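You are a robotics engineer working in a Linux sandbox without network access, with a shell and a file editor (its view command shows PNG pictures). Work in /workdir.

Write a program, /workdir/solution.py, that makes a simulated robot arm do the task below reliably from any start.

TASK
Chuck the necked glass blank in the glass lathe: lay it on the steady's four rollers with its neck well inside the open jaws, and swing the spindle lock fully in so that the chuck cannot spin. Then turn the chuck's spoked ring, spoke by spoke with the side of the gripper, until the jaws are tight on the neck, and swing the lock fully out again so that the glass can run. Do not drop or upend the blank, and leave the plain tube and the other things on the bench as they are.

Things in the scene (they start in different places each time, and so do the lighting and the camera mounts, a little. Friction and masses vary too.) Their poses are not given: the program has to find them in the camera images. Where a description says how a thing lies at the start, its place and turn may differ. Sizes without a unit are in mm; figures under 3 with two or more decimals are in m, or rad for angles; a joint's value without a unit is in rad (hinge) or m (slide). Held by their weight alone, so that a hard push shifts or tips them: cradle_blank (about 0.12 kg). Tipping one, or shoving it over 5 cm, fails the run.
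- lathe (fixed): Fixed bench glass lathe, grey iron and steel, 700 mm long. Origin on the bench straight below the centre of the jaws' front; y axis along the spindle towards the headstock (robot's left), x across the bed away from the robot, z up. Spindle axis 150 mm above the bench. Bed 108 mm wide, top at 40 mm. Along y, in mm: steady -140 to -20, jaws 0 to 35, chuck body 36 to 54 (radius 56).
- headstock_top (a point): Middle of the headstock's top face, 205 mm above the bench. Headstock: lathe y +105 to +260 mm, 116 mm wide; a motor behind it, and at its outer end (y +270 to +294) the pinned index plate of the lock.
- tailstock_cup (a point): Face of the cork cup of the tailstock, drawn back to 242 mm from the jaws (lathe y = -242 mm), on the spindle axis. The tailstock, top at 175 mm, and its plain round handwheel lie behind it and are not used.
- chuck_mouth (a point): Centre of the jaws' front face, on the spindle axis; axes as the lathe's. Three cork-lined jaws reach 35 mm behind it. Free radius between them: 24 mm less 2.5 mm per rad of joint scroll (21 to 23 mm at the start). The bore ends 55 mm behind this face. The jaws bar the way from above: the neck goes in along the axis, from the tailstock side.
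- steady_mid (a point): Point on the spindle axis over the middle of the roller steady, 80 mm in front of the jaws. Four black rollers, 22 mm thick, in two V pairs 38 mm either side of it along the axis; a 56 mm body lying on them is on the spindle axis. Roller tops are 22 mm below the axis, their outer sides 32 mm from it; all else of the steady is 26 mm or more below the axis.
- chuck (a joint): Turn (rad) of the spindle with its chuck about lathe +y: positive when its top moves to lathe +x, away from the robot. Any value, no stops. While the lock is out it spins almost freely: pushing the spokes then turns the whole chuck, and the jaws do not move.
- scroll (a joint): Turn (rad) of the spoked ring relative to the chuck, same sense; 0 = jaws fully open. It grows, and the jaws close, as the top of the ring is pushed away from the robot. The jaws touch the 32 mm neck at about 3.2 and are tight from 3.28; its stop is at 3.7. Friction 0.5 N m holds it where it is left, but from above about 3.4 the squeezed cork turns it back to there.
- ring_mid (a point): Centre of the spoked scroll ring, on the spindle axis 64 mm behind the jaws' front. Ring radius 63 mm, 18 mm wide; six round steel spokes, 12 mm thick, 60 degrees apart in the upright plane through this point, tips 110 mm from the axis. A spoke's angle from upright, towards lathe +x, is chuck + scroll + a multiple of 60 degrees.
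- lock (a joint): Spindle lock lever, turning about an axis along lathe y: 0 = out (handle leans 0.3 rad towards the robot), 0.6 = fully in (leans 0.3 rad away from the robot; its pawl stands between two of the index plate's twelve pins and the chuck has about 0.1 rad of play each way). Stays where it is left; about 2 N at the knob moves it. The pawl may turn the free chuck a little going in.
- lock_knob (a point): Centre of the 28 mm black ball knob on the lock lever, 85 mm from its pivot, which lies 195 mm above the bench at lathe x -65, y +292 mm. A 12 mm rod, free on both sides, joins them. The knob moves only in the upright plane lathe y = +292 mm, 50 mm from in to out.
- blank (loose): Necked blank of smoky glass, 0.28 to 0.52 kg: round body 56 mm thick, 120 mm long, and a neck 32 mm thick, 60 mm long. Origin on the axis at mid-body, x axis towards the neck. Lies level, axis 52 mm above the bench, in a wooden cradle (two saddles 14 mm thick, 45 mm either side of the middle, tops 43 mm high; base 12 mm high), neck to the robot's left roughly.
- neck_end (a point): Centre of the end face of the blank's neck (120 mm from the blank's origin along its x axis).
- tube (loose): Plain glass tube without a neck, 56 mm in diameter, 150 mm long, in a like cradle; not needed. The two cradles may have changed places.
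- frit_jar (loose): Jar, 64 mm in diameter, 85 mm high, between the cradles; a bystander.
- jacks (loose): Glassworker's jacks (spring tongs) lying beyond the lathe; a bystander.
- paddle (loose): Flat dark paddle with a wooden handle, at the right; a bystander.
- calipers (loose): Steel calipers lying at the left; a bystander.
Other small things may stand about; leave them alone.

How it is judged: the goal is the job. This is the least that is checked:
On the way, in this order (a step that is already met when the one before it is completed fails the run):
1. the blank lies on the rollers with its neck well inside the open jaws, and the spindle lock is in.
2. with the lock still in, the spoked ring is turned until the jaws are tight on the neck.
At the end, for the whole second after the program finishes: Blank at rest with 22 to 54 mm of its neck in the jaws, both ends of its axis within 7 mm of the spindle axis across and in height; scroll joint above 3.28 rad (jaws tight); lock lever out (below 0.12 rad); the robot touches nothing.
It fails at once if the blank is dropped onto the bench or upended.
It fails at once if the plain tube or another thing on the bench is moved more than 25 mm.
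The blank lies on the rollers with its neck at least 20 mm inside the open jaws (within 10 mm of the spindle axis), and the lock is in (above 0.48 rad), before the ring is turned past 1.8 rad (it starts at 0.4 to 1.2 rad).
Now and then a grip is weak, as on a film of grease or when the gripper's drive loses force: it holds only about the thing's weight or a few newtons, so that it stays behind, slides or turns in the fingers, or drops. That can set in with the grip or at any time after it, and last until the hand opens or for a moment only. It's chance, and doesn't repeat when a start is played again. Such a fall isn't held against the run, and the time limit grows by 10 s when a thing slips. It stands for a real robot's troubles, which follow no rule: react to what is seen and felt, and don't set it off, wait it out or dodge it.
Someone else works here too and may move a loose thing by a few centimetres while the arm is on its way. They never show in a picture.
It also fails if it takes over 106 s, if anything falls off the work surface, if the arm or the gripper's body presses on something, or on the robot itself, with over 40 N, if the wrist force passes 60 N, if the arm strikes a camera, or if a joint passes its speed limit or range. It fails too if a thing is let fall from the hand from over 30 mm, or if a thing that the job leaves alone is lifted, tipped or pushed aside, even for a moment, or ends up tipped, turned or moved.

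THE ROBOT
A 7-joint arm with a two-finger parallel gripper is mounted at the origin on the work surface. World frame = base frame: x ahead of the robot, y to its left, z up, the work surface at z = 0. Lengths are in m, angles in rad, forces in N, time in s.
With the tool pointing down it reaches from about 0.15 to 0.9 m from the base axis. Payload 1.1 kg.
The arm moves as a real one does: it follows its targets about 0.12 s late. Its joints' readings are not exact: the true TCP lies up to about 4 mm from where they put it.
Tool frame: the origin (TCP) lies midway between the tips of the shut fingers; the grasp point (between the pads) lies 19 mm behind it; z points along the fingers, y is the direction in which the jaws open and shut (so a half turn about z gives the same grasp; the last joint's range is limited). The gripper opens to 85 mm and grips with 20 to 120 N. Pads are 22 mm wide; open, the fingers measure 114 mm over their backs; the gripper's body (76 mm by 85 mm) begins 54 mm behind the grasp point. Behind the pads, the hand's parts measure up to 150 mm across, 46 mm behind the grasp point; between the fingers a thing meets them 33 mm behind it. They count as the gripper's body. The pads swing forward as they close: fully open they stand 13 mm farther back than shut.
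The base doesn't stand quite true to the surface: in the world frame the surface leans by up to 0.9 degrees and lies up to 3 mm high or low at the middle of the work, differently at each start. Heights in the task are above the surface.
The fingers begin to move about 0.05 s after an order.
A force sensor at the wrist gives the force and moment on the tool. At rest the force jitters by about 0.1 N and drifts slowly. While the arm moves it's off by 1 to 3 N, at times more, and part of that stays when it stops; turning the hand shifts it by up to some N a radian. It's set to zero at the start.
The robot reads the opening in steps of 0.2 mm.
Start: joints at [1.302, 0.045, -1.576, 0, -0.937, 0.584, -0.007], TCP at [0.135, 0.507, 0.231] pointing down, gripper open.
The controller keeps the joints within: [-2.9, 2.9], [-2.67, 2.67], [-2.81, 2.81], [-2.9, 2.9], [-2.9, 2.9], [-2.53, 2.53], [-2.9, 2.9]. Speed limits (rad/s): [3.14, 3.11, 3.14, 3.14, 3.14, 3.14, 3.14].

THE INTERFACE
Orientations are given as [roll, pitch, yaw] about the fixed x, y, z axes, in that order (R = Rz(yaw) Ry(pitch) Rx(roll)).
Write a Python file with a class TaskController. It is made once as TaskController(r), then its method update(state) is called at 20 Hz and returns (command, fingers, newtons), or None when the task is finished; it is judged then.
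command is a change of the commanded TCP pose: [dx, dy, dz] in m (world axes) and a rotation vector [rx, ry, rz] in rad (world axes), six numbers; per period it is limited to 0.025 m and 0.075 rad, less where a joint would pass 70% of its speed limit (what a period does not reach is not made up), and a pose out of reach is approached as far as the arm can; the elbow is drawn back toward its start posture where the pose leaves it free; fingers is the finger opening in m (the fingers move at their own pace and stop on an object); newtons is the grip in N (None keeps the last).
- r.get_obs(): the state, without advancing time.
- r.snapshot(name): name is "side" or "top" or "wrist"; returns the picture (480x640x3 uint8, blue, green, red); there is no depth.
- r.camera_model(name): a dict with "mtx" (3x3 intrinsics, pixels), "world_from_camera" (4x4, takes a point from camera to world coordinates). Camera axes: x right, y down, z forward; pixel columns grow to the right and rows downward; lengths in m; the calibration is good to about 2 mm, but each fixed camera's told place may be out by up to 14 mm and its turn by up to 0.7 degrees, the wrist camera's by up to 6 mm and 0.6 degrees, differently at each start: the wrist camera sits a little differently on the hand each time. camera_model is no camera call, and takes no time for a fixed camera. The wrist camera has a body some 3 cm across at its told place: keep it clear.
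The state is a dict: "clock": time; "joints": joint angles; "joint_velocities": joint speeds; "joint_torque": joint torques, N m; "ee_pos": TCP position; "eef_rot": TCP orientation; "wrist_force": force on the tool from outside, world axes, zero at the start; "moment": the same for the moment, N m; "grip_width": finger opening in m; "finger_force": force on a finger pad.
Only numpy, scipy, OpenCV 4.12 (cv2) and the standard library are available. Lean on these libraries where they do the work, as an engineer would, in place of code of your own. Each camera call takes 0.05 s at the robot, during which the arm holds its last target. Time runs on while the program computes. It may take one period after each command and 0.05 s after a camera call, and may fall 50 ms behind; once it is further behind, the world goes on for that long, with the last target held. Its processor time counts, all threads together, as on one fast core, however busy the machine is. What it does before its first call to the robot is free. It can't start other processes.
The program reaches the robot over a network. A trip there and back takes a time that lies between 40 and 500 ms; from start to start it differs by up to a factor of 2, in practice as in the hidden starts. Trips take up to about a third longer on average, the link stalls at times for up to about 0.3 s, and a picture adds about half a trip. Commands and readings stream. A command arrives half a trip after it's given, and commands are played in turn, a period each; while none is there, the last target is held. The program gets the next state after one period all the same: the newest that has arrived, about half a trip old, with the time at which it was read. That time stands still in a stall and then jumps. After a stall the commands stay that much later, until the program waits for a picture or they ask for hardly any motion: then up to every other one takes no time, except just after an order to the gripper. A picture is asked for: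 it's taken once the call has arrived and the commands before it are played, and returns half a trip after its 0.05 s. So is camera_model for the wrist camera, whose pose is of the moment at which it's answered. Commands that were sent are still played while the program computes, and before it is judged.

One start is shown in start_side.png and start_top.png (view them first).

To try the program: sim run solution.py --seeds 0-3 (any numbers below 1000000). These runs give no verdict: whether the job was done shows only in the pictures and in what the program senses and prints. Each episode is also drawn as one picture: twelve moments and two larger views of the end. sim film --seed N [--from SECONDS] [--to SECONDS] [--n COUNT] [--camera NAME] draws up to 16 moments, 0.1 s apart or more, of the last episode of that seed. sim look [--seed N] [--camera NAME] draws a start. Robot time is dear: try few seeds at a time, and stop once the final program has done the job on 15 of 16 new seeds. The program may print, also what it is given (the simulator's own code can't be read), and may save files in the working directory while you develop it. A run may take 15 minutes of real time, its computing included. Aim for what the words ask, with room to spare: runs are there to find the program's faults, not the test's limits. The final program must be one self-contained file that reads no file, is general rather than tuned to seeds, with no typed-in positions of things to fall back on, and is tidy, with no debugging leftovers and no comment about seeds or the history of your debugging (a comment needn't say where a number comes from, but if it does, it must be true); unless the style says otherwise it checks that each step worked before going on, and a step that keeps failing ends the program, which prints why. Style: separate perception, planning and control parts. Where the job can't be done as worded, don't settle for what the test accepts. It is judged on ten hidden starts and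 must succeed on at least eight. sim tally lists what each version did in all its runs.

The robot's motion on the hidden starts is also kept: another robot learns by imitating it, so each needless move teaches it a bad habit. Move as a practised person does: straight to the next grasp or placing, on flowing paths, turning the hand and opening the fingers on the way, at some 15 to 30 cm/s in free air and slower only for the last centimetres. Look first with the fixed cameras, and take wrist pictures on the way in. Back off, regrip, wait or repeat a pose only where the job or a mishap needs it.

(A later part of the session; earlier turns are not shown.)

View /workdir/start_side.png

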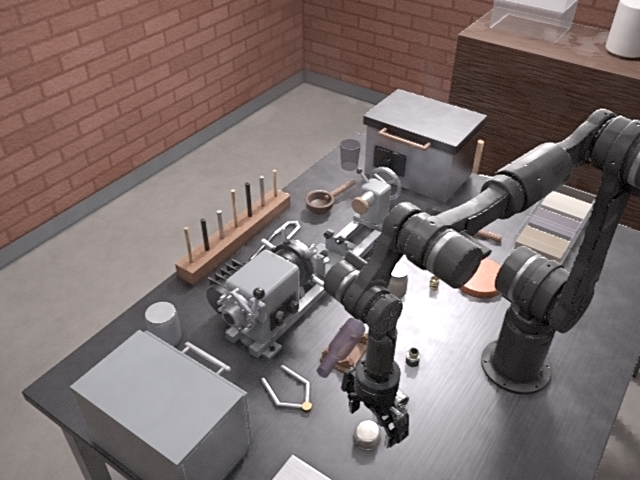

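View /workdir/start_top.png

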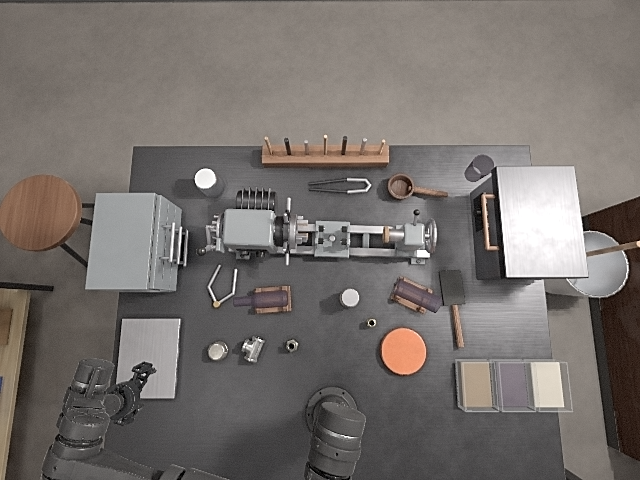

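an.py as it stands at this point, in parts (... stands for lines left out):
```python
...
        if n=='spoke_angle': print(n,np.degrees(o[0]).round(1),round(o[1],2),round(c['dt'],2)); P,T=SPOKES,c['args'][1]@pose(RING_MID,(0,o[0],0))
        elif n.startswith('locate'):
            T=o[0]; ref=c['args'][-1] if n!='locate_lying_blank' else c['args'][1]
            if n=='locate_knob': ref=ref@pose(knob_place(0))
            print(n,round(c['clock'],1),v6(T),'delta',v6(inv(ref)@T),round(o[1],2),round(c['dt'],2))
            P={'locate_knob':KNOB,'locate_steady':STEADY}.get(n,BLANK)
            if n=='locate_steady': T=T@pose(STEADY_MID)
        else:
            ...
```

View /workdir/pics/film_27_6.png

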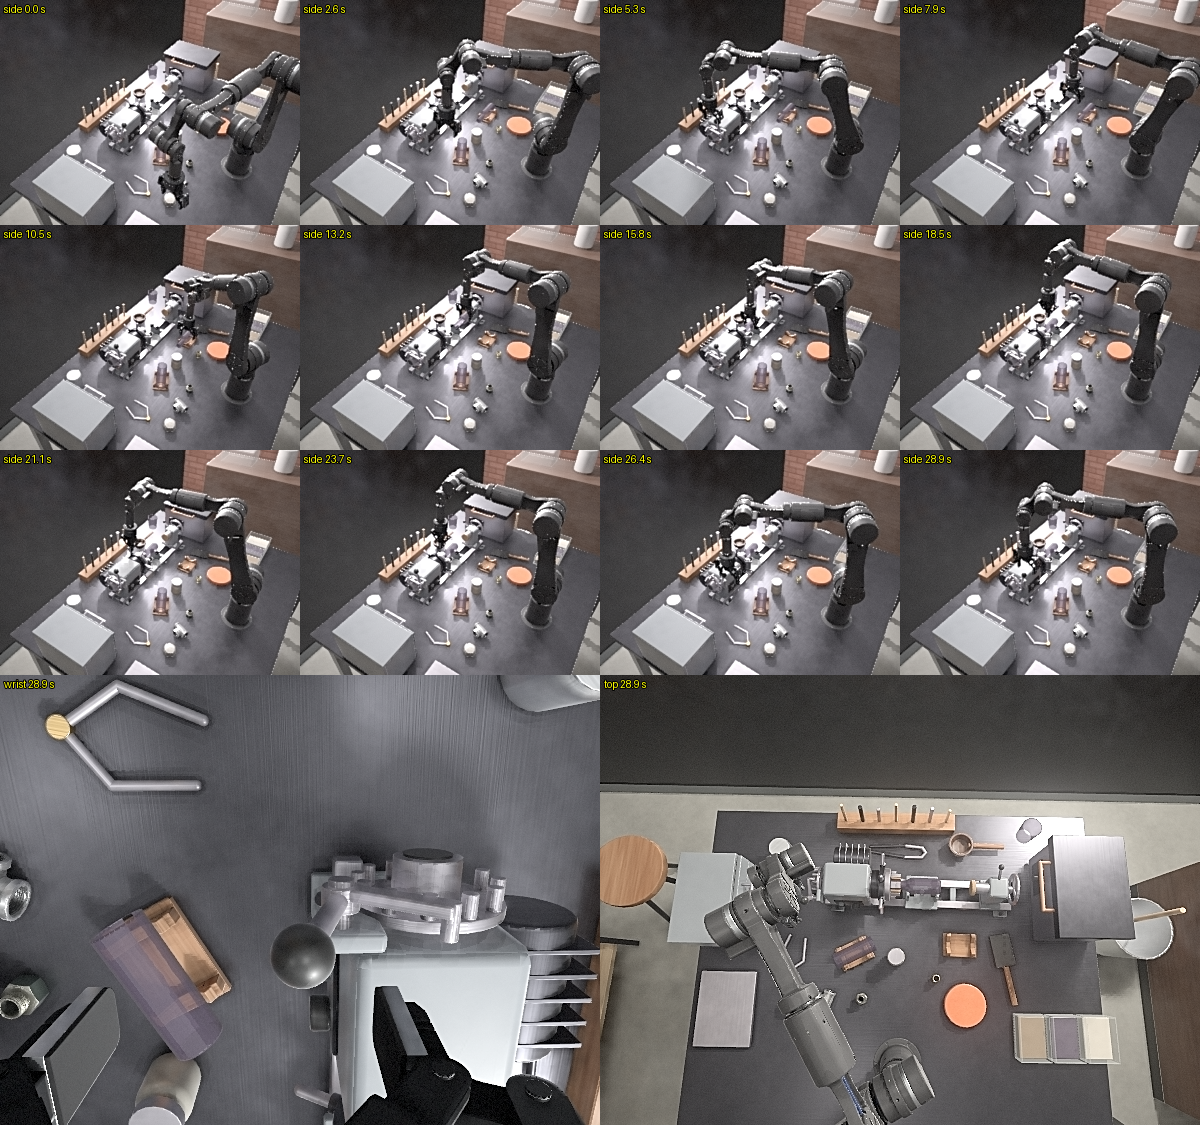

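```bash
cd /workdir; python3 - <<'E'
s=open('solution.py').read()
s=s.replace('''class JobError(Exception):
    """A step has failed for good."""
''','''class JobError(Exception):
    """A step has failed for good."""


class Mishap(Exception):
    """The blank is not where it should be and has to be found and taken again."""
''')
a=s.index("def locate_held_blank");b=s.index("def spoke_angle")
s=s[:a]+'''def locate_held_blank(view, expected):
    """The pose of the blank between the fingers, where it may have slid or turned."""
    edges = Edges(view, view.tint(), coarse=3.0)
    fit = edges.fit(BLANK, expected, (5, 2, 3), (1e-3, 0.02, 0.02), (14, 8, 4, 3))
    if fit.support > 0.75:
        return fit
    guesses = [expected @ pose(mm(x, 0, z), (0, pitch, 0))
               for x, z, pitch in product(range(-40, 31, 10), (-14, -7, 0), np.arange(-0.6, 0.61, 0.1))]
    start = edges.search(BLANK, guesses, 0, 1)
    return best_of([fit, edges.fit(BLANK, start, (10, 2, 6), (1e-3, 0.1, 0.02), (14, 8, 4, 3))])


'''+s[b:]
a=s.index("# ====================================================================== planning")
s=s[:a]+'''# ====================================================================== planning

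# A pose to pass, the speed (m/s) on the way to it, how far from it the corner may be cut,
# and the finger opening to take on the way to it (None keeps it).
Waypoint = namedtuple("Waypoint", "pose speed blend opening", defaults=(0.0, None))

TRAVEL, NEAR, WORK, TOUCH = 0.28, 0.15, 0.07, 0.022
ACCELERATION = 0.8
TURN_RADIUS = 0.25               # metres of path that count as much as a radian of turn
GRASP_ALONG, GRASP_DEPTH = 10 * MM, 16 * MM
NECK_DEPTH = 40 * MM
FRONT_LANE = -205 * MM           # the hand passes the spokes here at any height
ABOVE_SPOKES = 128 * MM
STROKE_END, STROKE_LIMIT = 0.78, 0.95

# The hand as balls (x, y, z, radius) in the tool frame; the last is the camera.
FINGER_BALLS = (49, -22, 9), (52, -42, 11), (62, -65, 13), (55, -90, 14)
HAND_BALLS = MM * np.array([(x, s * y, z, r) for s in (-1, 1) for x in (-7, 7) for y, z, r in FINGER_BALLS]
                           + [(0, 0, z, 45) for z in (-110, -150, -190, -230)] + [(80, 21, -143, 24)])
# The lathe as boxes (low corner, high corner) in its own frame, without the spokes.
LATHE_BOXES = MM * np.array([
    ((-62, -380, -150), (62, 300, -98)), ((-58, 105, -150), (58, 300, 55)), ((-82, 120, -90), (0, 240, 5)),
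    ((-88, 255, 20), (0, 302, 65)), ((-56, 0, -56), (56, 105, 56)), ((-36, -140, -150), (36, -20, -22)),
    ((-50, -390, -150), (50, -242, 50))])


'''+s[s.index("def trajectory"):s.index("def path_to_swing")]
s=s.replace('''as rows of position and turn from the start, one per period."""''','''one row per period: position, turn from the start, leg number."""''')
s=s.replace("points, limits = [corners[0]], [0.0]","points, limits, legs = [corners[0]], [0.0], [0]")
s=s.replace("    points, speeds = np.array(points)","        legs += [k - 1] * (len(points) - len(legs))\n    points, speeds = np.array(points)")
s=s.replace("    return path / np.repeat([1, TURN_RADIUS], 3)","    return np.c_[path / np.repeat([1, TURN_RADIUS], 3), np.interp(ticks, times, legs)]")
s=s[:s.index("def path_to_knob")]+'''def path_to_knob(lathe):
    view = knob_view(lathe)
    return [Waypoint(pose(-0.15 * lathe[:3, 0]) @ view, TRAVEL, 0.12), Waypoint(view, TRAVEL)]


def path_over_knob(lathe, lock, direction):
    return [Waypoint(backed_off(knob_hand(lathe, lock, direction, 9 * MM), 55 * MM), TRAVEL, 0.03, OPEN)]


def path_of_swing(lathe, start, end):
    """Down beside the knob, then along its arc until it presses lightly on the stop."""
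    direction = np.sign(end - start)
    return [Waypoint(knob_hand(lathe, start, direction, 9 * MM), NEAR, 0.008),
            Waypoint(knob_hand(lathe, start, direction), WORK, 0.004),
            Waypoint(knob_hand(lathe, (start + end) / 2, direction), WORK, 0.015),
            Waypoint(knob_hand(lathe, end, direction, 3 * MM), WORK, 0.002),
            Waypoint(knob_hand(lathe, end, direction, -3 * MM), TOUCH)]


def path_off_knob(lathe, lock, direction):
    free = knob_hand(lathe, lock, direction, 8 * MM)
    return [Waypoint(free, NEAR, 0.007), Waypoint(backed_off(free, 55 * MM), TRAVEL, 0.02)]


def path_to_blank(lathe, tool, grasp):
    """From above the lathe or the bench to the pose for the picture of the blank."""
    view, above = backed_off(grasp, 80 * MM), backed_off(grasp, 170 * MM)
    here, goal = place_of(lathe, tool), place_of(lathe, above)
    if norm(np.cross(tool[:3, 3] - grasp[:3, 3], grasp[:3, 2])) < 60 * MM:
        return [Waypoint(view, TRAVEL, 0, OPEN)]
    path = [Waypoint(above, TRAVEL, 0.07, OPEN), Waypoint(view, TRAVEL)]
    if here[0] > FRONT_LANE and here[1] > RING_MID[1]:
        clear = [FRONT_LANE + 30 * MM, max(goal[1], here[1] - 150 * MM), here[2] - 10 * MM]
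        path.insert(0, Waypoint(hand_at(lathe, clear), TRAVEL, 0.07))
    return path


def path_to_grasp(grasp):
    return [Waypoint(backed_off(grasp, 48 * MM), NEAR, 0.012), Waypoint(grasp, 0.1)]


def steady_view(lathe):
    """The pose from which the camera sees the steady beside the held blank."""
    return hand_at(lathe, mm(-100, -130, 50))


def path_to_steady(lathe, grasp):
    """Lift the blank above the things on the bench and carry it round the spokes."""
    x, y, z = place_of(lathe, grasp)
    if x > -50 * MM and z > -50 * MM:
        drawn_back = pose(apply(lathe, [0, min(-130 * MM - y, 0), 3 * MM]) - lathe[:3, 3]) @ grasp
        return [Waypoint(drawn_back, WORK, 0.005), Waypoint(backed_off(drawn_back, 50 * MM), NEAR, 0.03),
                Waypoint(steady_view(lathe), TRAVEL)]
    high = grasp.copy()
    high[:3, 3] = apply(lathe, [min(x, FRONT_LANE) if y > -100 * MM else x, y, 10 * MM])
    path = [Waypoint(backed_off(grasp, 45 * MM), NEAR, 0.02), Waypoint(high, TRAVEL, 0.045)]
    if y > -20 * MM:
        path.append(Waypoint(hand_at(lathe, [FRONT_LANE + 15 * MM, -80 * MM, 45 * MM]), TRAVEL, 0.06))
    return path + [Waypoint(steady_view(lathe), TRAVEL)]


def hand_on_axis(lathe, in_hand, depth, raised=0.0):
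    """The tool's pose, upright across the bed, that holds the end of the neck this deep in the jaws."""
    held = inv(POINT_DOWN) @ in_hand
    roll = np.arctan2(held[2, 1], held[2, 2])
    blank = lathe @ pose((0, depth - NECK_END, raised)) @ ALONG_SPINDLE @ pose(rotvec=(roll, 0, 0))
    return blank @ inv(in_hand)


def path_of_insertion(lathe, in_hand):
    """Down in front of the jaws, in along the axis just above the rollers, and down on to them."""
    steps = ((-17, 40, TRAVEL, 30), (-15, 1.5, 0.12, 6), (-4, 1.5, WORK, 1), (6, 1.5, TOUCH, 1),
             (NECK_DEPTH / MM, 1.5, WORK, 2), (NECK_DEPTH / MM, -2.5, TOUCH, 0))
    return [Waypoint(hand_on_axis(lathe, in_hand, depth * MM, raised * MM), speed, blend * MM)
            for depth, raised, speed, blend in steps]


def path_to_ring_view(lathe, tool):
    """Up from the rollers and over the spokes, shutting the fingers."""
    return [Waypoint(backed_off(tool, 50 * MM), NEAR, 0.01), Waypoint(backed_off(tool, 95 * MM), TRAVEL, 0.04),
            Waypoint(hand_at(lathe, mm(-40, 0, 140)), TRAVEL, 0.04, 0.0),
            Waypoint(hand_at(lathe, mm(-60, 64, 140)), TRAVEL)]


def spoke_contact(angle):
    """Where, from the ring's centre, the upright shut fingers' tip is when their back touches a spoke.

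    A spoke that leans towards the fingers rests its round tip on them; one that leans away rests its shaft.
    """
    s, c = np.sin(angle), np.cos(angle)
    if angle < 0:
        return mm(104 * s - 20, 0, 104 * c - 20)
    return mm(94 * s - 6 * c - 14, 0, 94 * c + 6 * s - 10)


def spoke_hand(lathe, angle, offset=(0, 0, 0)):
    """The hand at a spoke. It leans with a spoke that points so far towards it that it would wedge."""
    lean = min(angle - (STROKE_END - SPOKE_PITCH), 0)
    return hand_at(lathe @ pose(RING_MID, (0, lean, 0)), spoke_contact(angle - lean) + offset)


def pushed_angle(lathe, tool):
    """The angle of the spoke that the fingers are pushing."""
    local = inv(lathe) @ tool
    lean = np.arctan2(-local[0, 2], -local[2, 2])
    angles = np.linspace(-0.8, 1.2, 41)
    reach = local[0, 3] * np.cos(lean) - local[2, 3] * np.sin(lean)
    return lean + np.interp(reach, [spoke_contact(a)[0] for a in angles], angles)


def path_behind_spoke(lathe, angle):
    """Down into the gap behind a spoke."""
    return [Waypoint(spoke_hand(lathe, angle, mm(-16, 0, 46)), TRAVEL, 0.025),
            Waypoint(spoke_hand(lathe, angle, mm(-11, 0, 0)), NEAR, 0.008)]


def path_of_stroke(lathe, start, end, careful_from):
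    """Push a spoke from one angle to another, slower from where the jaws may meet the neck."""
    hands = [(a, spoke_hand(lathe, a)) for a in np.linspace(start, end, int((end - start) / 0.12) + 2)]
    return [Waypoint(hand, 0.045 if a > careful_from else 0.15 if a < STROKE_END - SPOKE_PITCH and a > start else 0.09, 0.004)
            for a, hand in hands]


def path_off_spoke(lathe, tool):
    """Back from the spoke and up above the tips."""
    x, y, z = place_of(lathe, tool)
    return [Waypoint(hand_at(lathe, [x - 9 * MM, y, z + 9 * MM]), NEAR, 0.008),
            Waypoint(hand_at(lathe, [min(x - 20 * MM, 18 * MM), y, ABOVE_SPOKES]), TRAVEL, 0.03)]


# ======================================================================= control

SENSOR_TO_TCP = 183 * MM
CLOSING_GRIP, CARRYING_GRIP = 25.0, 70.0


def never():
    return False


class Arm:
    """Plays paths as commands. Its moves are generators that yield one command per period."""

    def __init__(self, state):
        self.readings = deque(maxlen=3)
        self.sense(state)
        self.target = self.tool
        self.opening, self.grip = OPEN, CLOSING_GRIP

    def sense(self, state):
        self.tool = pose(state["ee_pos"], Rotation.from_euler("xyz", state["eef_rot"]).as_rotvec())
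        self.width, self.squeeze = state["grip_width"], state["finger_force"]
        self.still = np.abs(state["joint_velocities"]).max() < 0.02
        self.readings.append((state["wrist_force"], state["moment"]))
        self.force, self.moment = np.mean(self.readings, axis=0)

    @property
    def lag(self):
        return norm(self.target[:3, 3] - self.tool[:3, 3])

    def command(self, target):
        change = np.r_[target[:3, 3] - self.target[:3, 3], rotvec_of(target @ inv(self.target))]
        self.target = target
        return change, self.opening, self.grip

    def hold(self, seconds, until=never):
        """Keep still for a time, or until a condition is met; returns whether it was."""
        for _ in range(round(seconds / PERIOD)):
            if until():
                return True
            yield self.command(self.target)
        return until()

    def move(self, waypoints, stop=never, lead=np.inf):
        """Follow a path, never more than lead ahead of the readings; returns whether it was cut short."""
        start = self.target
        path = trajectory(start, waypoints)
        along = interp1d(np.arange(len(path)), path, axis=0)
        index, waited = 0.0, 0.0
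        while index < len(path) - 1:
            if stop() or waited > 2.0:
                return True
            pace = np.clip(3 * (1 - self.lag / lead), 0, 1)
            waited = waited + PERIOD if pace < 0.1 else 0.0
            index = min(index + pace, len(path) - 1)
            row = along(index)
            for waypoint in waypoints[:int(row[6]) + 1]:
                self.opening = self.opening if waypoint.opening is None else waypoint.opening
            target = pose(rotvec=row[3:6]) @ start
            target[:3, 3] = row[:3]
            yield self.command(target)
        return False

    def give_way(self):
        """Take back the commands that have run ahead of a blocked hand."""
        position = self.tool[:3, 3]
        while norm(rest := position - self.target[:3, 3]) > 0.1 * MM:
            yield self.command(pose(rest * min(1, 12 * MM / norm(rest))) @ self.target)

    def pushing(self, newtons):
        """A stop condition: the force has changed by this much from now."""
        rest = self.force
        return lambda: norm(self.force - rest) > newtons


class RingGauge:
    """Feels the torque on the scroll ring, and how far it has risen above the ring's own friction."""

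    def __init__(self, arm, lathe):
        self.arm, self.lathe = arm, lathe
        self.rest = arm.force, arm.moment
        self.free = []

    def torque(self):
        """In N m. The sideways force is taken from the moment, which reads truer while the arm moves."""
        local = inv(self.lathe) @ self.arm.tool
        force = (self.arm.force - self.rest[0]) @ self.arm.tool[:3, :3]
        moment = (self.arm.moment - self.rest[1]) @ self.arm.tool[:3, :3]
        contact = mm(0, 14, -15)
        force[1] = (contact[1] * force[2] - moment[0]) / (SENSOR_TO_TCP + contact[2])
        return -np.cross(apply(local, contact), local[:3, :3] @ force)[1]

    def note_friction(self):
        if (torque := self.torque()) > 0.25:
            self.free.append(torque)

    def rise(self):
        return self.torque() - (np.median(self.free) if len(self.free) > 5 else 0.6)


class TaskController:
    """The job, step by step."""
    TRIES = 4
    SURELY_FREE, MOST_TURN = 1.85, 3.7   # rad of the ring's turn: before the jaws can touch, and past its stop
    FIRST_RISE, TIGHT_RISE = 0.4, 0.55   # N m above friction: on the move, and at rest

    def __init__(self, r):
        self.robot = r
        self.arm = Arm(r.get_obs())
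        self.lathe = self.lock_frame = self.top_error = self.mount = self.wrist_mtx = None
        self.job = self.run()

    def update(self, state):
        self.arm.sense(state)
        try:
            return next(self.job, None)
        except JobError as error:
            print(f"Stopped: {error}.")
            return None

    def run(self):
        blank = self.survey()
        yield from self.find_lock()
        yield from self.swing_lock([], LOCK_OUT, LOCK_IN)
        yield from self.chuck_blank(path_off_knob(self.lock_frame, LOCK_IN, 1), self.top_error @ blank)
        yield from self.tighten()
        lead_in = path_off_spoke(self.lathe, self.arm.target) + path_over_knob(self.lock_frame, LOCK_IN, -1)
        yield from self.swing_lock(lead_in, LOCK_IN, LOCK_OUT)
        yield from self.arm.move(path_off_knob(self.lock_frame, LOCK_OUT, -1))
        print("Done: the blank is chucked and the lock is out.")

    # ------------------------------------------------------------------ looking

    def top_view(self):
        model = self.robot.camera_model("top")
        return View(self.robot.snapshot("top"), model["mtx"], model["world_from_camera"])

    def wrist_view(self):
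        yield from self.arm.hold(0.1)
        image = self.robot.snapshot("wrist")
        self.arm.readings.clear()
        self.arm.sense(self.robot.get_obs())
        view = View(image, self.wrist_mtx, self.arm.tool @ self.mount)
        view.hide_fingers(self.arm.tool, self.arm.width)
        return view

    def survey(self):
        """Find the lathe and the blank from above, and the wrist camera's place on the hand."""
        top = self.top_view()
        self.lathe = survey_lathe(top)
        blank = survey_blank(top, CRADLE_HEIGHT)
        if blank is None:
            raise JobError("the blank is not to be seen in the top picture")
        image, model = self.robot.snapshot("wrist"), self.robot.camera_model("wrist")
        self.arm.sense(self.robot.get_obs())
        self.wrist_mtx = model["mtx"]
        self.mount = wrist_mount(image, self.wrist_mtx, inv(self.arm.tool) @ model["world_from_camera"])
        return blank

    def look_for(self, name, locate, least_support):
        """Locate a thing in a wrist picture, shifting the hand for another if it is not clearly seen."""
        for _ in range(self.TRIES - 1):
            fit = locate((yield from self.wrist_view()))
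            if fit.support > least_support:
                return fit.pose
            yield from self.arm.move([Waypoint(pose(mm(-15, 0, 8)) @ self.arm.target, NEAR)])
        raise JobError(f"{name} cannot be made out in the wrist pictures")

    # ----------------------------------------------------------------- the lock

    def find_lock(self):
        """Go to the knob; where it is seen also tells by how much the top camera is out."""
        yield from self.arm.move(path_to_knob(self.lathe))
        knob = yield from self.look_for("the lock's knob", lambda view: locate_knob(view, self.lathe), 0.6)
        self.top_error = pose(knob[:3, 3] - apply(self.lathe, knob_place(LOCK_OUT)))
        self.lathe = self.lock_frame = self.top_error @ self.lathe

    def swing_lock(self, lead_in, start, end):
        """Push the lever until its stop is felt where the stop should be."""
        arm, frame, direction = self.arm, self.lock_frame, np.sign(end - start)
        forward = direction * frame[:3, 0]
        at_stop = knob_hand(frame, end, direction)[:3, 3]

        def beyond():
            return (arm.tool[:3, 3] - at_stop) @ forward

        def stop_felt():
            push = np.cross(arm.moment, arm.tool[:3, 2]) @ -forward / (SENSOR_TO_TCP - 25 * MM)
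            return beyond() > -5 * MM and arm.still and push > 5.0

        path = lead_in + path_of_swing(frame, start, end)
        for _ in range(self.TRIES):
            jammed = yield from arm.move(path, lambda: beyond() < 60 * MM and arm.force @ forward < -22)
            if not jammed and (yield from arm.hold(0.8, stop_felt)):
                return
            if jammed or beyond() < -5 * MM:
                yield from arm.give_way()
                path = [Waypoint(pose(-10 * MM * forward) @ arm.target, WORK, 0.002),
                        Waypoint(knob_hand(frame, end, direction, -3 * MM), TOUCH)]
            else:
                path = [Waypoint(pose(2.5 * MM * forward) @ arm.target, TOUCH)]
        raise JobError("the lock lever does not come to its stop")

    # ---------------------------------------------------------------- the blank

    def chuck_blank(self, lead_in, guess):
        """Take the blank and lay it on the rollers; find it and start again after a mishap."""
        level = True
        for _ in range(self.TRIES):
            try:
                blank = yield from self.approach_blank(lead_in, guess, level)
                guess = blank
                in_hand = yield from self.pick_up(blank)
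                yield from self.lay_in(in_hand, blank)
                return
            except Mishap as mishap:
                print(f"Mishap: {mishap}.")
                guess = yield from self.find_again(guess)
                lead_in, level = [], False
        raise JobError("the blank could not be laid in the lathe")

    def approach_blank(self, lead_in, guess, level):
        tool = lead_in[-1].pose if lead_in else self.arm.target
        yield from self.arm.move(lead_in + path_to_blank(self.lathe, tool, plan_grasp(self.lathe, guess)))
        seen = locate_lying_blank((yield from self.wrist_view()), guess, level)
        if seen.support < 0.6:
            raise Mishap("the blank is not where it was seen")
        return seen.pose

    def has_lost_blank(self):
        return self.arm.width < 46 * MM

    def pick_up(self, blank):
        """Grasp the blank and carry it to the steady; returns its pose in the hand."""
        arm = self.arm
        grasp = plan_grasp(self.lathe, blank)
        if (yield from arm.move(path_to_grasp(grasp), arm.pushing(9))):
            yield from arm.give_way()
            raise Mishap("the hand met something on its way down")
        arm.opening, arm.grip = 0.0, CLOSING_GRIP
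        yield from arm.hold(1.2, lambda: arm.width < 60 * MM)
        arm.grip = CARRYING_GRIP
        if (yield from arm.move(path_to_steady(self.lathe, grasp), self.has_lost_blank)):
            raise Mishap("the blank slipped out of the fingers")
        return inv(grasp) @ blank

    def lay_in(self, in_hand, source):
        """Line the held blank up with the spindle, slide its neck into the jaws and let go."""
        arm = self.arm
        view = yield from self.wrist_view()
        held = locate_held_blank(view, arm.tool @ in_hand)
        if self.has_lost_blank() or held.support < 0.4:
            raise Mishap("lost")
        in_hand = inv(arm.tool) @ held.pose
        for part in BLANK[:2]:
            view.hide(apply(held.pose, part.points))
        steady = locate_steady(view, self.lathe)
        if steady.support < 0.5:
            raise JobError("not seen")
        self.lathe = lathe = steady.pose
        if (yield from arm.move(path_of_insertion(lathe, in_hand), arm.pushing(12))):
            raise JobError("blocked")
        view = yield from self.wrist_view()
        view.hide(apply(lathe, box([-56, 56], [-3, 105], [-30, 56])))
        locate_held_blank(view, arm.tool @ in_hand)
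        arm.opening = OPEN
        yield from arm.hold(0.15)

    def find_again(self, guess):
        self.arm.opening = OPEN
        yield from self.arm.hold(1.0)
        locate_lying_blank((yield from self.wrist_view()), guess)
        survey_blank(self.top_view(), 0.03)
        return guess

    # ----------------------------------------------------------------- the ring

    def tighten(self):
        """Turn the ring spoke by spoke until the torque shows that the cork is squeezed."""
        arm, lathe = self.arm, self.lathe
        yield from arm.move(path_to_ring_view(lathe, arm.target))
        ring = yield from self.look_for("the spokes", lambda view: locate_spokes(view, lathe), 0.6)
        angle = (rotvec_of(inv(lathe) @ ring)[1] + 0.75) % SPOKE_PITCH - 0.75
        origin = angle   # where the spoke in hand stood before the ring was turned
        gauge = RingGauge(arm, lathe)

        def resisted():
            if pushed_angle(lathe, arm.tool) - origin < self.SURELY_FREE:
                gauge.note_friction()
            return gauge.rise() > self.FIRST_RISE or norm(arm.force - gauge.rest[0]) > 28

        path = path_behind_spoke(lathe, angle)
        while angle - origin < self.MOST_TURN:
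            careful_from = origin + self.SURELY_FREE
            path += path_of_stroke(lathe, angle, STROKE_END, careful_from)
            stopped = yield from arm.move(path, resisted)
            if stopped or STROKE_END > careful_from:
                yield from arm.hold(0.5)
                if stopped or gauge.rise() > self.TIGHT_RISE:
                    return
            origin, angle = origin - SPOKE_PITCH, STROKE_END - SPOKE_PITCH
            path = path_off_spoke(lathe, arm.target) + path_behind_spoke(lathe, angle)
        raise JobError("the ring turns without the jaws getting tight")
'''
s=s.replace('''def spoke_angle(view, lathe):
    """The angle from upright of the uppermost spoke, and the support for it."""''','''def locate_spokes(view, lathe):
    """The pose of the spoked ring, its z axis along the uppermost spoke."""''')
s=s.replace('''    fit = best_of(edges.fit(SPOKES, start, (1.5, 2, 1.5), (0.003, 0.05, 0.005), (3, 2)) for start in starts)
    return rotvec_of(inv(lathe) @ fit.pose)[1], fit.support''','''    return best_of(edges.fit(SPOKES, start, (1.5, 2, 1.5), (0.003, 0.05, 0.005), (3, 2)) for start in starts)''')
open('solution.py','w').write(s)
t=open('an.py').read()
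t=t.replace("'locate_steady':STEADY}","'locate_steady':STEADY,'locate_spokes':SPOKES}").replace("            if n=='locate_knob':","            if n=='locate_spokes': ref=ref@pose(RING_MID)\n            if n=='locate_knob':")
t+='''
def torque(s,ax=None):
    L=load(s);S=[x for x in L['states'] if any(n.startswith('tighten') for n in x[3])]
    k=max(i for i,x in enumerate(S) if any(n.startswith('wrist_view') for n in x[3]))+1
    arm=Arm(S[k][0]);g=RingGauge(arm,L['lathe']);o=[]
    for st,T,op,n in S[k:]:
        arm.sense(st);o.append((st['clock'],pushed_angle(L['lathe'],arm.tool),g.torque(),norm(arm.force),place_of(L['lathe'],arm.tool)[2]*1e3))
    return np.array(o)
def plot(seeds,f):
    ims=[]
    for s in seeds:
        o=torque(s);im=np.full((260,900,3),255,np.uint8)
        for y in(0,.5,1,1.5): cv2.line(im,(0,int(200-y*110)),(900,int(200-y*110)),(210,210,210))
        for c,k,col in((1,1,(200,0,0)),(2,1,(0,0,255)),(3,.05,(0,160,0))): cv2.polylines(im,[np.c_[(o[:,0]-o[0,0])*70,200-o[:,c]*k*110].astype(np.int32)],False,col,1,16)
        cv2.putText(im,str(s),(5,20),0,.7,(0,0,0));ims.append(im)
    tile(ims,2,f)
def seat(s):
    L=load(s);F=inv(L['lathe']);C=[c for c in L['calls'] if c['name']=='locate_held_blank']
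    S=[x for x in L['states'] if any(n.startswith('lay_in') for n in x[3])]
    if len(C)<2: return
    c=C[-1];i=[x for x in S if x[0]['clock']<=c['clock']];F0=S[3][0]['wrist_force']
    mx=max(norm(x[0]['moment'][:2]-S[3][0]['moment'][:2]) for x in i[:-6]);st,T=S[-1][:2]
    print(s,'pred',(apply(F@c['args'][1],[[.12,0,0]])[0]*1e3).round(1),'seen',(apply(F@c['out'][0],[[.12,0,0],[-.06,0,0]]).ravel()*1e3).round(1),round(c['out'][1],2),'F',(F[:3,:3]@st['wrist_force']).round(1),'M',(F[:3,:3]@st['moment']).round(2),'w %.1f maxM %.2f'%(F0[2],mx))
'''
open('an.py','w').write(t)
E
sh run.sh 6-9; python3 -c "
from an import *
for s in range(6,10): calls(s,'a.png');phases(s)
for s in range(6,10): seat(s)
plot(range(6,10),'b.png')"
```

View /workdir/b.png

View /workdir/a.png

```text
seed 6: ran (34.16 s, 0.54 s of it while the program computed)
  peaks (forces smoothed over 0.04 s; joint_speed as a share of its limit): {'wrist_N': 26.47, 'joint_speed': 0.23}
    Done: the blank is chucked and the lock is out.
seed 7: ran (32.31 s, 0.68 s of it while the program computed)
  peaks (forces smoothed over 0.04 s; joint_speed as a share of its limit): {'wrist_N': 12.46, 'joint_speed': 0.34}
    Done: the blank is chucked and the lock is out.
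seed 8: ran (33.77 s, 0.68 s of it while the program computed)
  peaks (forces smoothed over 0.04 s; joint_speed as a share of its limit): {'wrist_N': 24.41, 'joint_speed': 0.35}
    Done: the blank is chucked and the lock is out.
seed 9: ran (33.97 s, 0.69 s of it while the program computed)
  peaks (forces smoothed over 0.04 s; joint_speed as a share of its limit): {'wrist_N': 25.62, 'joint_speed': 0.29}
    Done: the blank is chucked and the lock is out.
4 run
survey_lathe [613.93  -4.04 150.     0.     0.    -1.4 ] 0.12
survey_blank [ 420. -235.   52.    0.    0.   90.] 0.21
wrist_mount [  79.35   18.41 -138.69  -14.    -13.99   89.4 ] 0.07
locate_knob 3.1 [532.01 291.37 275.07   0.    -0.    -1.4 ] delta [ 1.03  1.32 -1.13  0.   -0.    0.  ] 1.0 0.04
plan_grasp [ 421.06 -223.7    34.87  127.28  127.28    0.  ] 0.0
locate_lying_blank 8.7 [ 416.7  -223.28   52.45   -0.36    0.36   88.61] delta [10.43  4.36  1.58  0.    0.45 -1.39] 0.81 0.09
plan_grasp [ 416.94 -213.41   36.37  128.58  125.51   -0.51] 0.0
locate_held_blank 12.0 [ 510.89 -141.42  213.51    0.02    0.03   88.71] delta [-1.03  0.05 -2.1   0.    0.06  0.15] 0.81 0.01
locate_steady 12.0 [610.66  -0.23 151.28   0.01   0.17  -1.01] delta [-4.39  2.41  2.42  0.01  0.17  0.39] 0.81 0.04
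locate_held_blank 14.6 [609.55 -79.16 151.26   0.27  -0.15  89.15] delta [ 0.57 -0.2   0.4  -0.   -0.19  0.15] 0.76 0.01
locate_spokes 16.9 [614.25  63.51 150.22  -0.    -0.64  -1.05] delta [ 2.47 -0.21 -1.06 -0.01 -0.8  -0.04] 0.86 0.06
0.0 find_lock:759 | 3.0 wrist_view:725 | 3.1 swing_lock:779 | 5.2 swing_lock:780 | 5.4 approach_blank:810 | 8.7 wrist_view:725 | 8.8 pick_up:823 | 10.0 pick_up:827 | 10.4 pick_up:829 | 12.0 wrist_view:725 | 12.1 lay_in:847 | 14.6 wrist_view:725 | 14.6 lay_in:853 | 15.3 tighten:867 | 16.8 wrist_view:725 | 16.9 tighten:882 | 25.1 tighten:884 | 25.6 tighten:882 | 28.5 tighten:884 | 29.0 swing_lock:779 | 31.8 swing_lock:780 | 32.0 run:715 | 32.7 
survey_lathe [620.43  19.85 150.     0.     0.    -2.82] 0.14
survey_blank [475. 175.  52.   0.   0. 100.] 0.21
wrist_mount [  79.52   22.14 -141.7   -13.89  -14.04   89.37] 0.08
locate_knob 3.1 [542.14 313.58 273.21  -0.    -0.    -2.82] delta [-2.53 -2.48 -3.   -0.   -0.   -0.  ] 0.95 0.04
plan_grasp [477.03 183.63  34.39 104.45 124.48  26.46] 0.0
locate_lying_blank 8.0 [477.07 176.89  50.26   0.07  -0.06 100.84] delta [ 3.36 -5.38  1.26  0.   -0.08  0.84] 0.93 0.09
plan_grasp [481.57 187.96  35.66 103.65 125.35  26.72] 0.0
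locate_held_blank 12.2 [ 510.08 -116.04  215.1    19.24   18.21   85.85] delta [-0.39  0.63  1.09  0.    0.07 -0.04] 0.89 0.01
locate_steady 12.2 [617.84  21.98 152.27   0.11  -0.23  -2.33] delta [-0.17  4.48  5.26  0.12 -0.23  0.49] 0.78 0.05
locate_held_blank 14.9 [614.77 -57.27 151.96  19.16  17.75  86.41] delta [ 0.   -0.01  0.13 -0.   -0.2   0.08] 0.78 0.13
locate_spokes 17.1 [621.09  85.5  151.6   -0.13 -15.55  -2.34] delta [  0.67  -0.41  -0.8    0.07 -15.32  -0.01] 0.85 0.05
0.0 find_lock:759 | 3.1 wrist_view:725 | 3.2 swing_lock:779 | 5.3 swing_lock:780 | 5.5 approach_blank:810 | 7.9 wrist_view:725 | 8.0 pick_up:823 | 9.3 pick_up:827 | 9.7 pick_up:829 | 12.1 wrist_view:725 | 12.2 lay_in:847 | 14.9 wrist_view:725 | 15.0 lay_in:853 | 15.5 tighten:867 | 17.1 wrist_view:725 | 17.2 tighten:882 | 22.3 tighten:884 | 22.8 tighten:882 | 26.5 tighten:884 | 27.0 swing_lock:779 | 29.9 swing_lock:780 | 30.1 run:715 | 30.9 
survey_lathe [566.15  21.86 150.     0.     0.     2.07] 0.12
survey_blank [ 415. -315.   52.    0.    0.   80.] 0.2
wrist_mount [  80.81   22.62 -141.8   -13.8   -14.2    88.96] 0.07
locate_knob 3.0 [465.69 319.16 272.94  -0.     0.     2.07] delta [ 0.45  8.74 -3.27 -0.    0.    0.  ] 0.88 0.03
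plan_grasp [ 416.87 -296.41   32.73  137.89  115.7     0.  ] 0.0
locate_lying_blank 9.1 [ 418.57 -300.69   50.07    0.02   -0.02   82.81] delta [ 6.07 -2.41  1.34  0.   -0.03  2.81] 0.9 0.09
plan_grasp [ 419.82 -290.76   34.08 -135.   -119.03   -0.04] 0.0
locate_held_blank 12.8 [ 471.56 -112.54  213.27   -0.22    0.08   92.01] delta [-0.21  0.02 -0.82 -0.    0.3  -0.05] 0.88 0.01
locate_steady 12.8 [564.41  32.75 150.79  -0.08  -0.03   2.71] delta [-1.8   2.21  4.05 -0.08 -0.03  0.64] 0.75 0.04
locate_held_blank 15.5 [568.14 -46.74 150.36  -0.02  -0.13  92.7 ] delta [-0.08  0.01  0.02 -0.   -0.08 -0.02] 0.72 0.13
locate_spokes 17.8 [563.79  98.   149.86  -0.59  21.51   2.79] delta [ 2.47  1.2  -0.84 -0.   21.54  0.13] 0.73 0.06
0.0 find_lock:759 | 3.0 wrist_view:725 | 3.1 swing_lock:779 | 5.3 swing_lock:780 | 5.5 approach_blank:810 | 9.1 wrist_view:725 | 9.2 pick_up:823 | 10.5 pick_up:827 | 10.9 pick_up:829 | 12.7 wrist_view:725 | 12.8 lay_in:847 | 15.5 wrist_view:725 | 15.6 lay_in:853 | 16.1 tighten:867 | 17.6 wrist_view:725 | 17.8 tighten:882 | 24.6 tighten:884 | 25.1 tighten:882 | 28.1 tighten:884 | 28.6 swing_lock:779 | 31.3 swing_lock:780 | 31.5 run:715 | 32.3 
survey_lathe [598.69   7.88 150.     0.     0.     2.25] 0.14
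survey_blank [ 445. -195.   52.    0.    0.  110.] 0.21
wrist_mount [  79.87   17.78 -141.28  -14.12  -14.19   89.16] 0.08
locate_knob 3.2 [489.11 290.41 271.51  -0.    -0.     2.25] delta [-8.27 -5.39 -4.7  -0.   -0.   -0.  ] 0.78 0.04
plan_grasp [ 433.53 -191.31   31.3   103.24  147.45    0.  ] 0.0
locate_lying_blank 8.7 [ 432.26 -200.88   49.66    0.07   -0.05  108.13] delta [ 1.45  4.47  2.36  0.   -0.08 -1.87] 0.92 0.09
plan_grasp [ 429.14 -191.35   33.68 -105.6  -145.69   -0.07] 0.0
locate_held_blank 12.1 [ 496.21 -141.93  213.48    0.01   -0.16   92.18] delta [-0.35 -0.03  0.52 -0.    0.01  0.  ] 0.85 0.01
locate_steady 12.1 [586.9    2.84 149.74  -0.12   0.35   2.66] delta [-3.71  0.81  4.44 -0.11  0.35  0.41] 0.75 0.04
locate_held_blank 14.8 [590.44 -76.71 148.9    0.64  -0.15  92.55] delta [-0.06  0.07 -0.3  -0.   -0.57 -0.13] 0.76 0.12
locate_spokes 17.0 [584.83  68.07 149.52  -0.49  16.45   2.61] delta [ 0.96  1.25 -0.1  -0.   16.1  -0.02] 0.79 0.06
0.0 find_lock:759 | 3.2 wrist_view:725 | 3.3 swing_lock:779 | 5.3 swing_lock:780 | 5.5 approach_blank:810 | 8.7 wrist_view:725 | 8.8 pick_up:823 | 10.1 pick_up:827 | 10.6 pick_up:829 | 12.1 wrist_view:725 | 12.1 lay_in:847 | 14.8 wrist_view:725 | 14.8 lay_in:853 | 15.4 tighten:867 | 17.0 wrist_view:725 | 17.1 tighten:882 | 24.9 tighten:884 | 25.4 tighten:882 | 28.2 tighten:884 | 28.7 swing_lock:779 | 31.5 swing_lock:780 | 31.7 run:715 | 32.5 
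6 pred [ 0.  40.5 -0.3] seen [  -0.1   41.1    0.5    0.5 -138.9   -0.3] 0.76 F [-0.1 -0.2 -4. ] M [-0.01  0.01 -0.  ] w -4.0 maxM 0.17
7 pred [ 0.1 40.7 -0.1] seen [   0.2   40.7    0.5    0.2 -139.3   -0.5] 0.78 F [ 0.1  0.2 -4.3] M [-0.    0.   -0.01] w -4.1 maxM 0.15
8 pred [-0.1 40.5 -0.4] seen [  -0.    40.4   -0.2   -0.  -139.6   -0.7] 0.72 F [ 0.3  0.2 -4. ] M [-0.    0.01  0.02] w -4.2 maxM 0.16
9 pred [-0.1 40.4 -0.6] seen [   0.1   40.4    0.3   -0.3 -139.6   -1.6] 0.76 F [ 0.  -0.1 -3.3] M [0.   0.01 0.01] w -3.4 maxM 0.16
```

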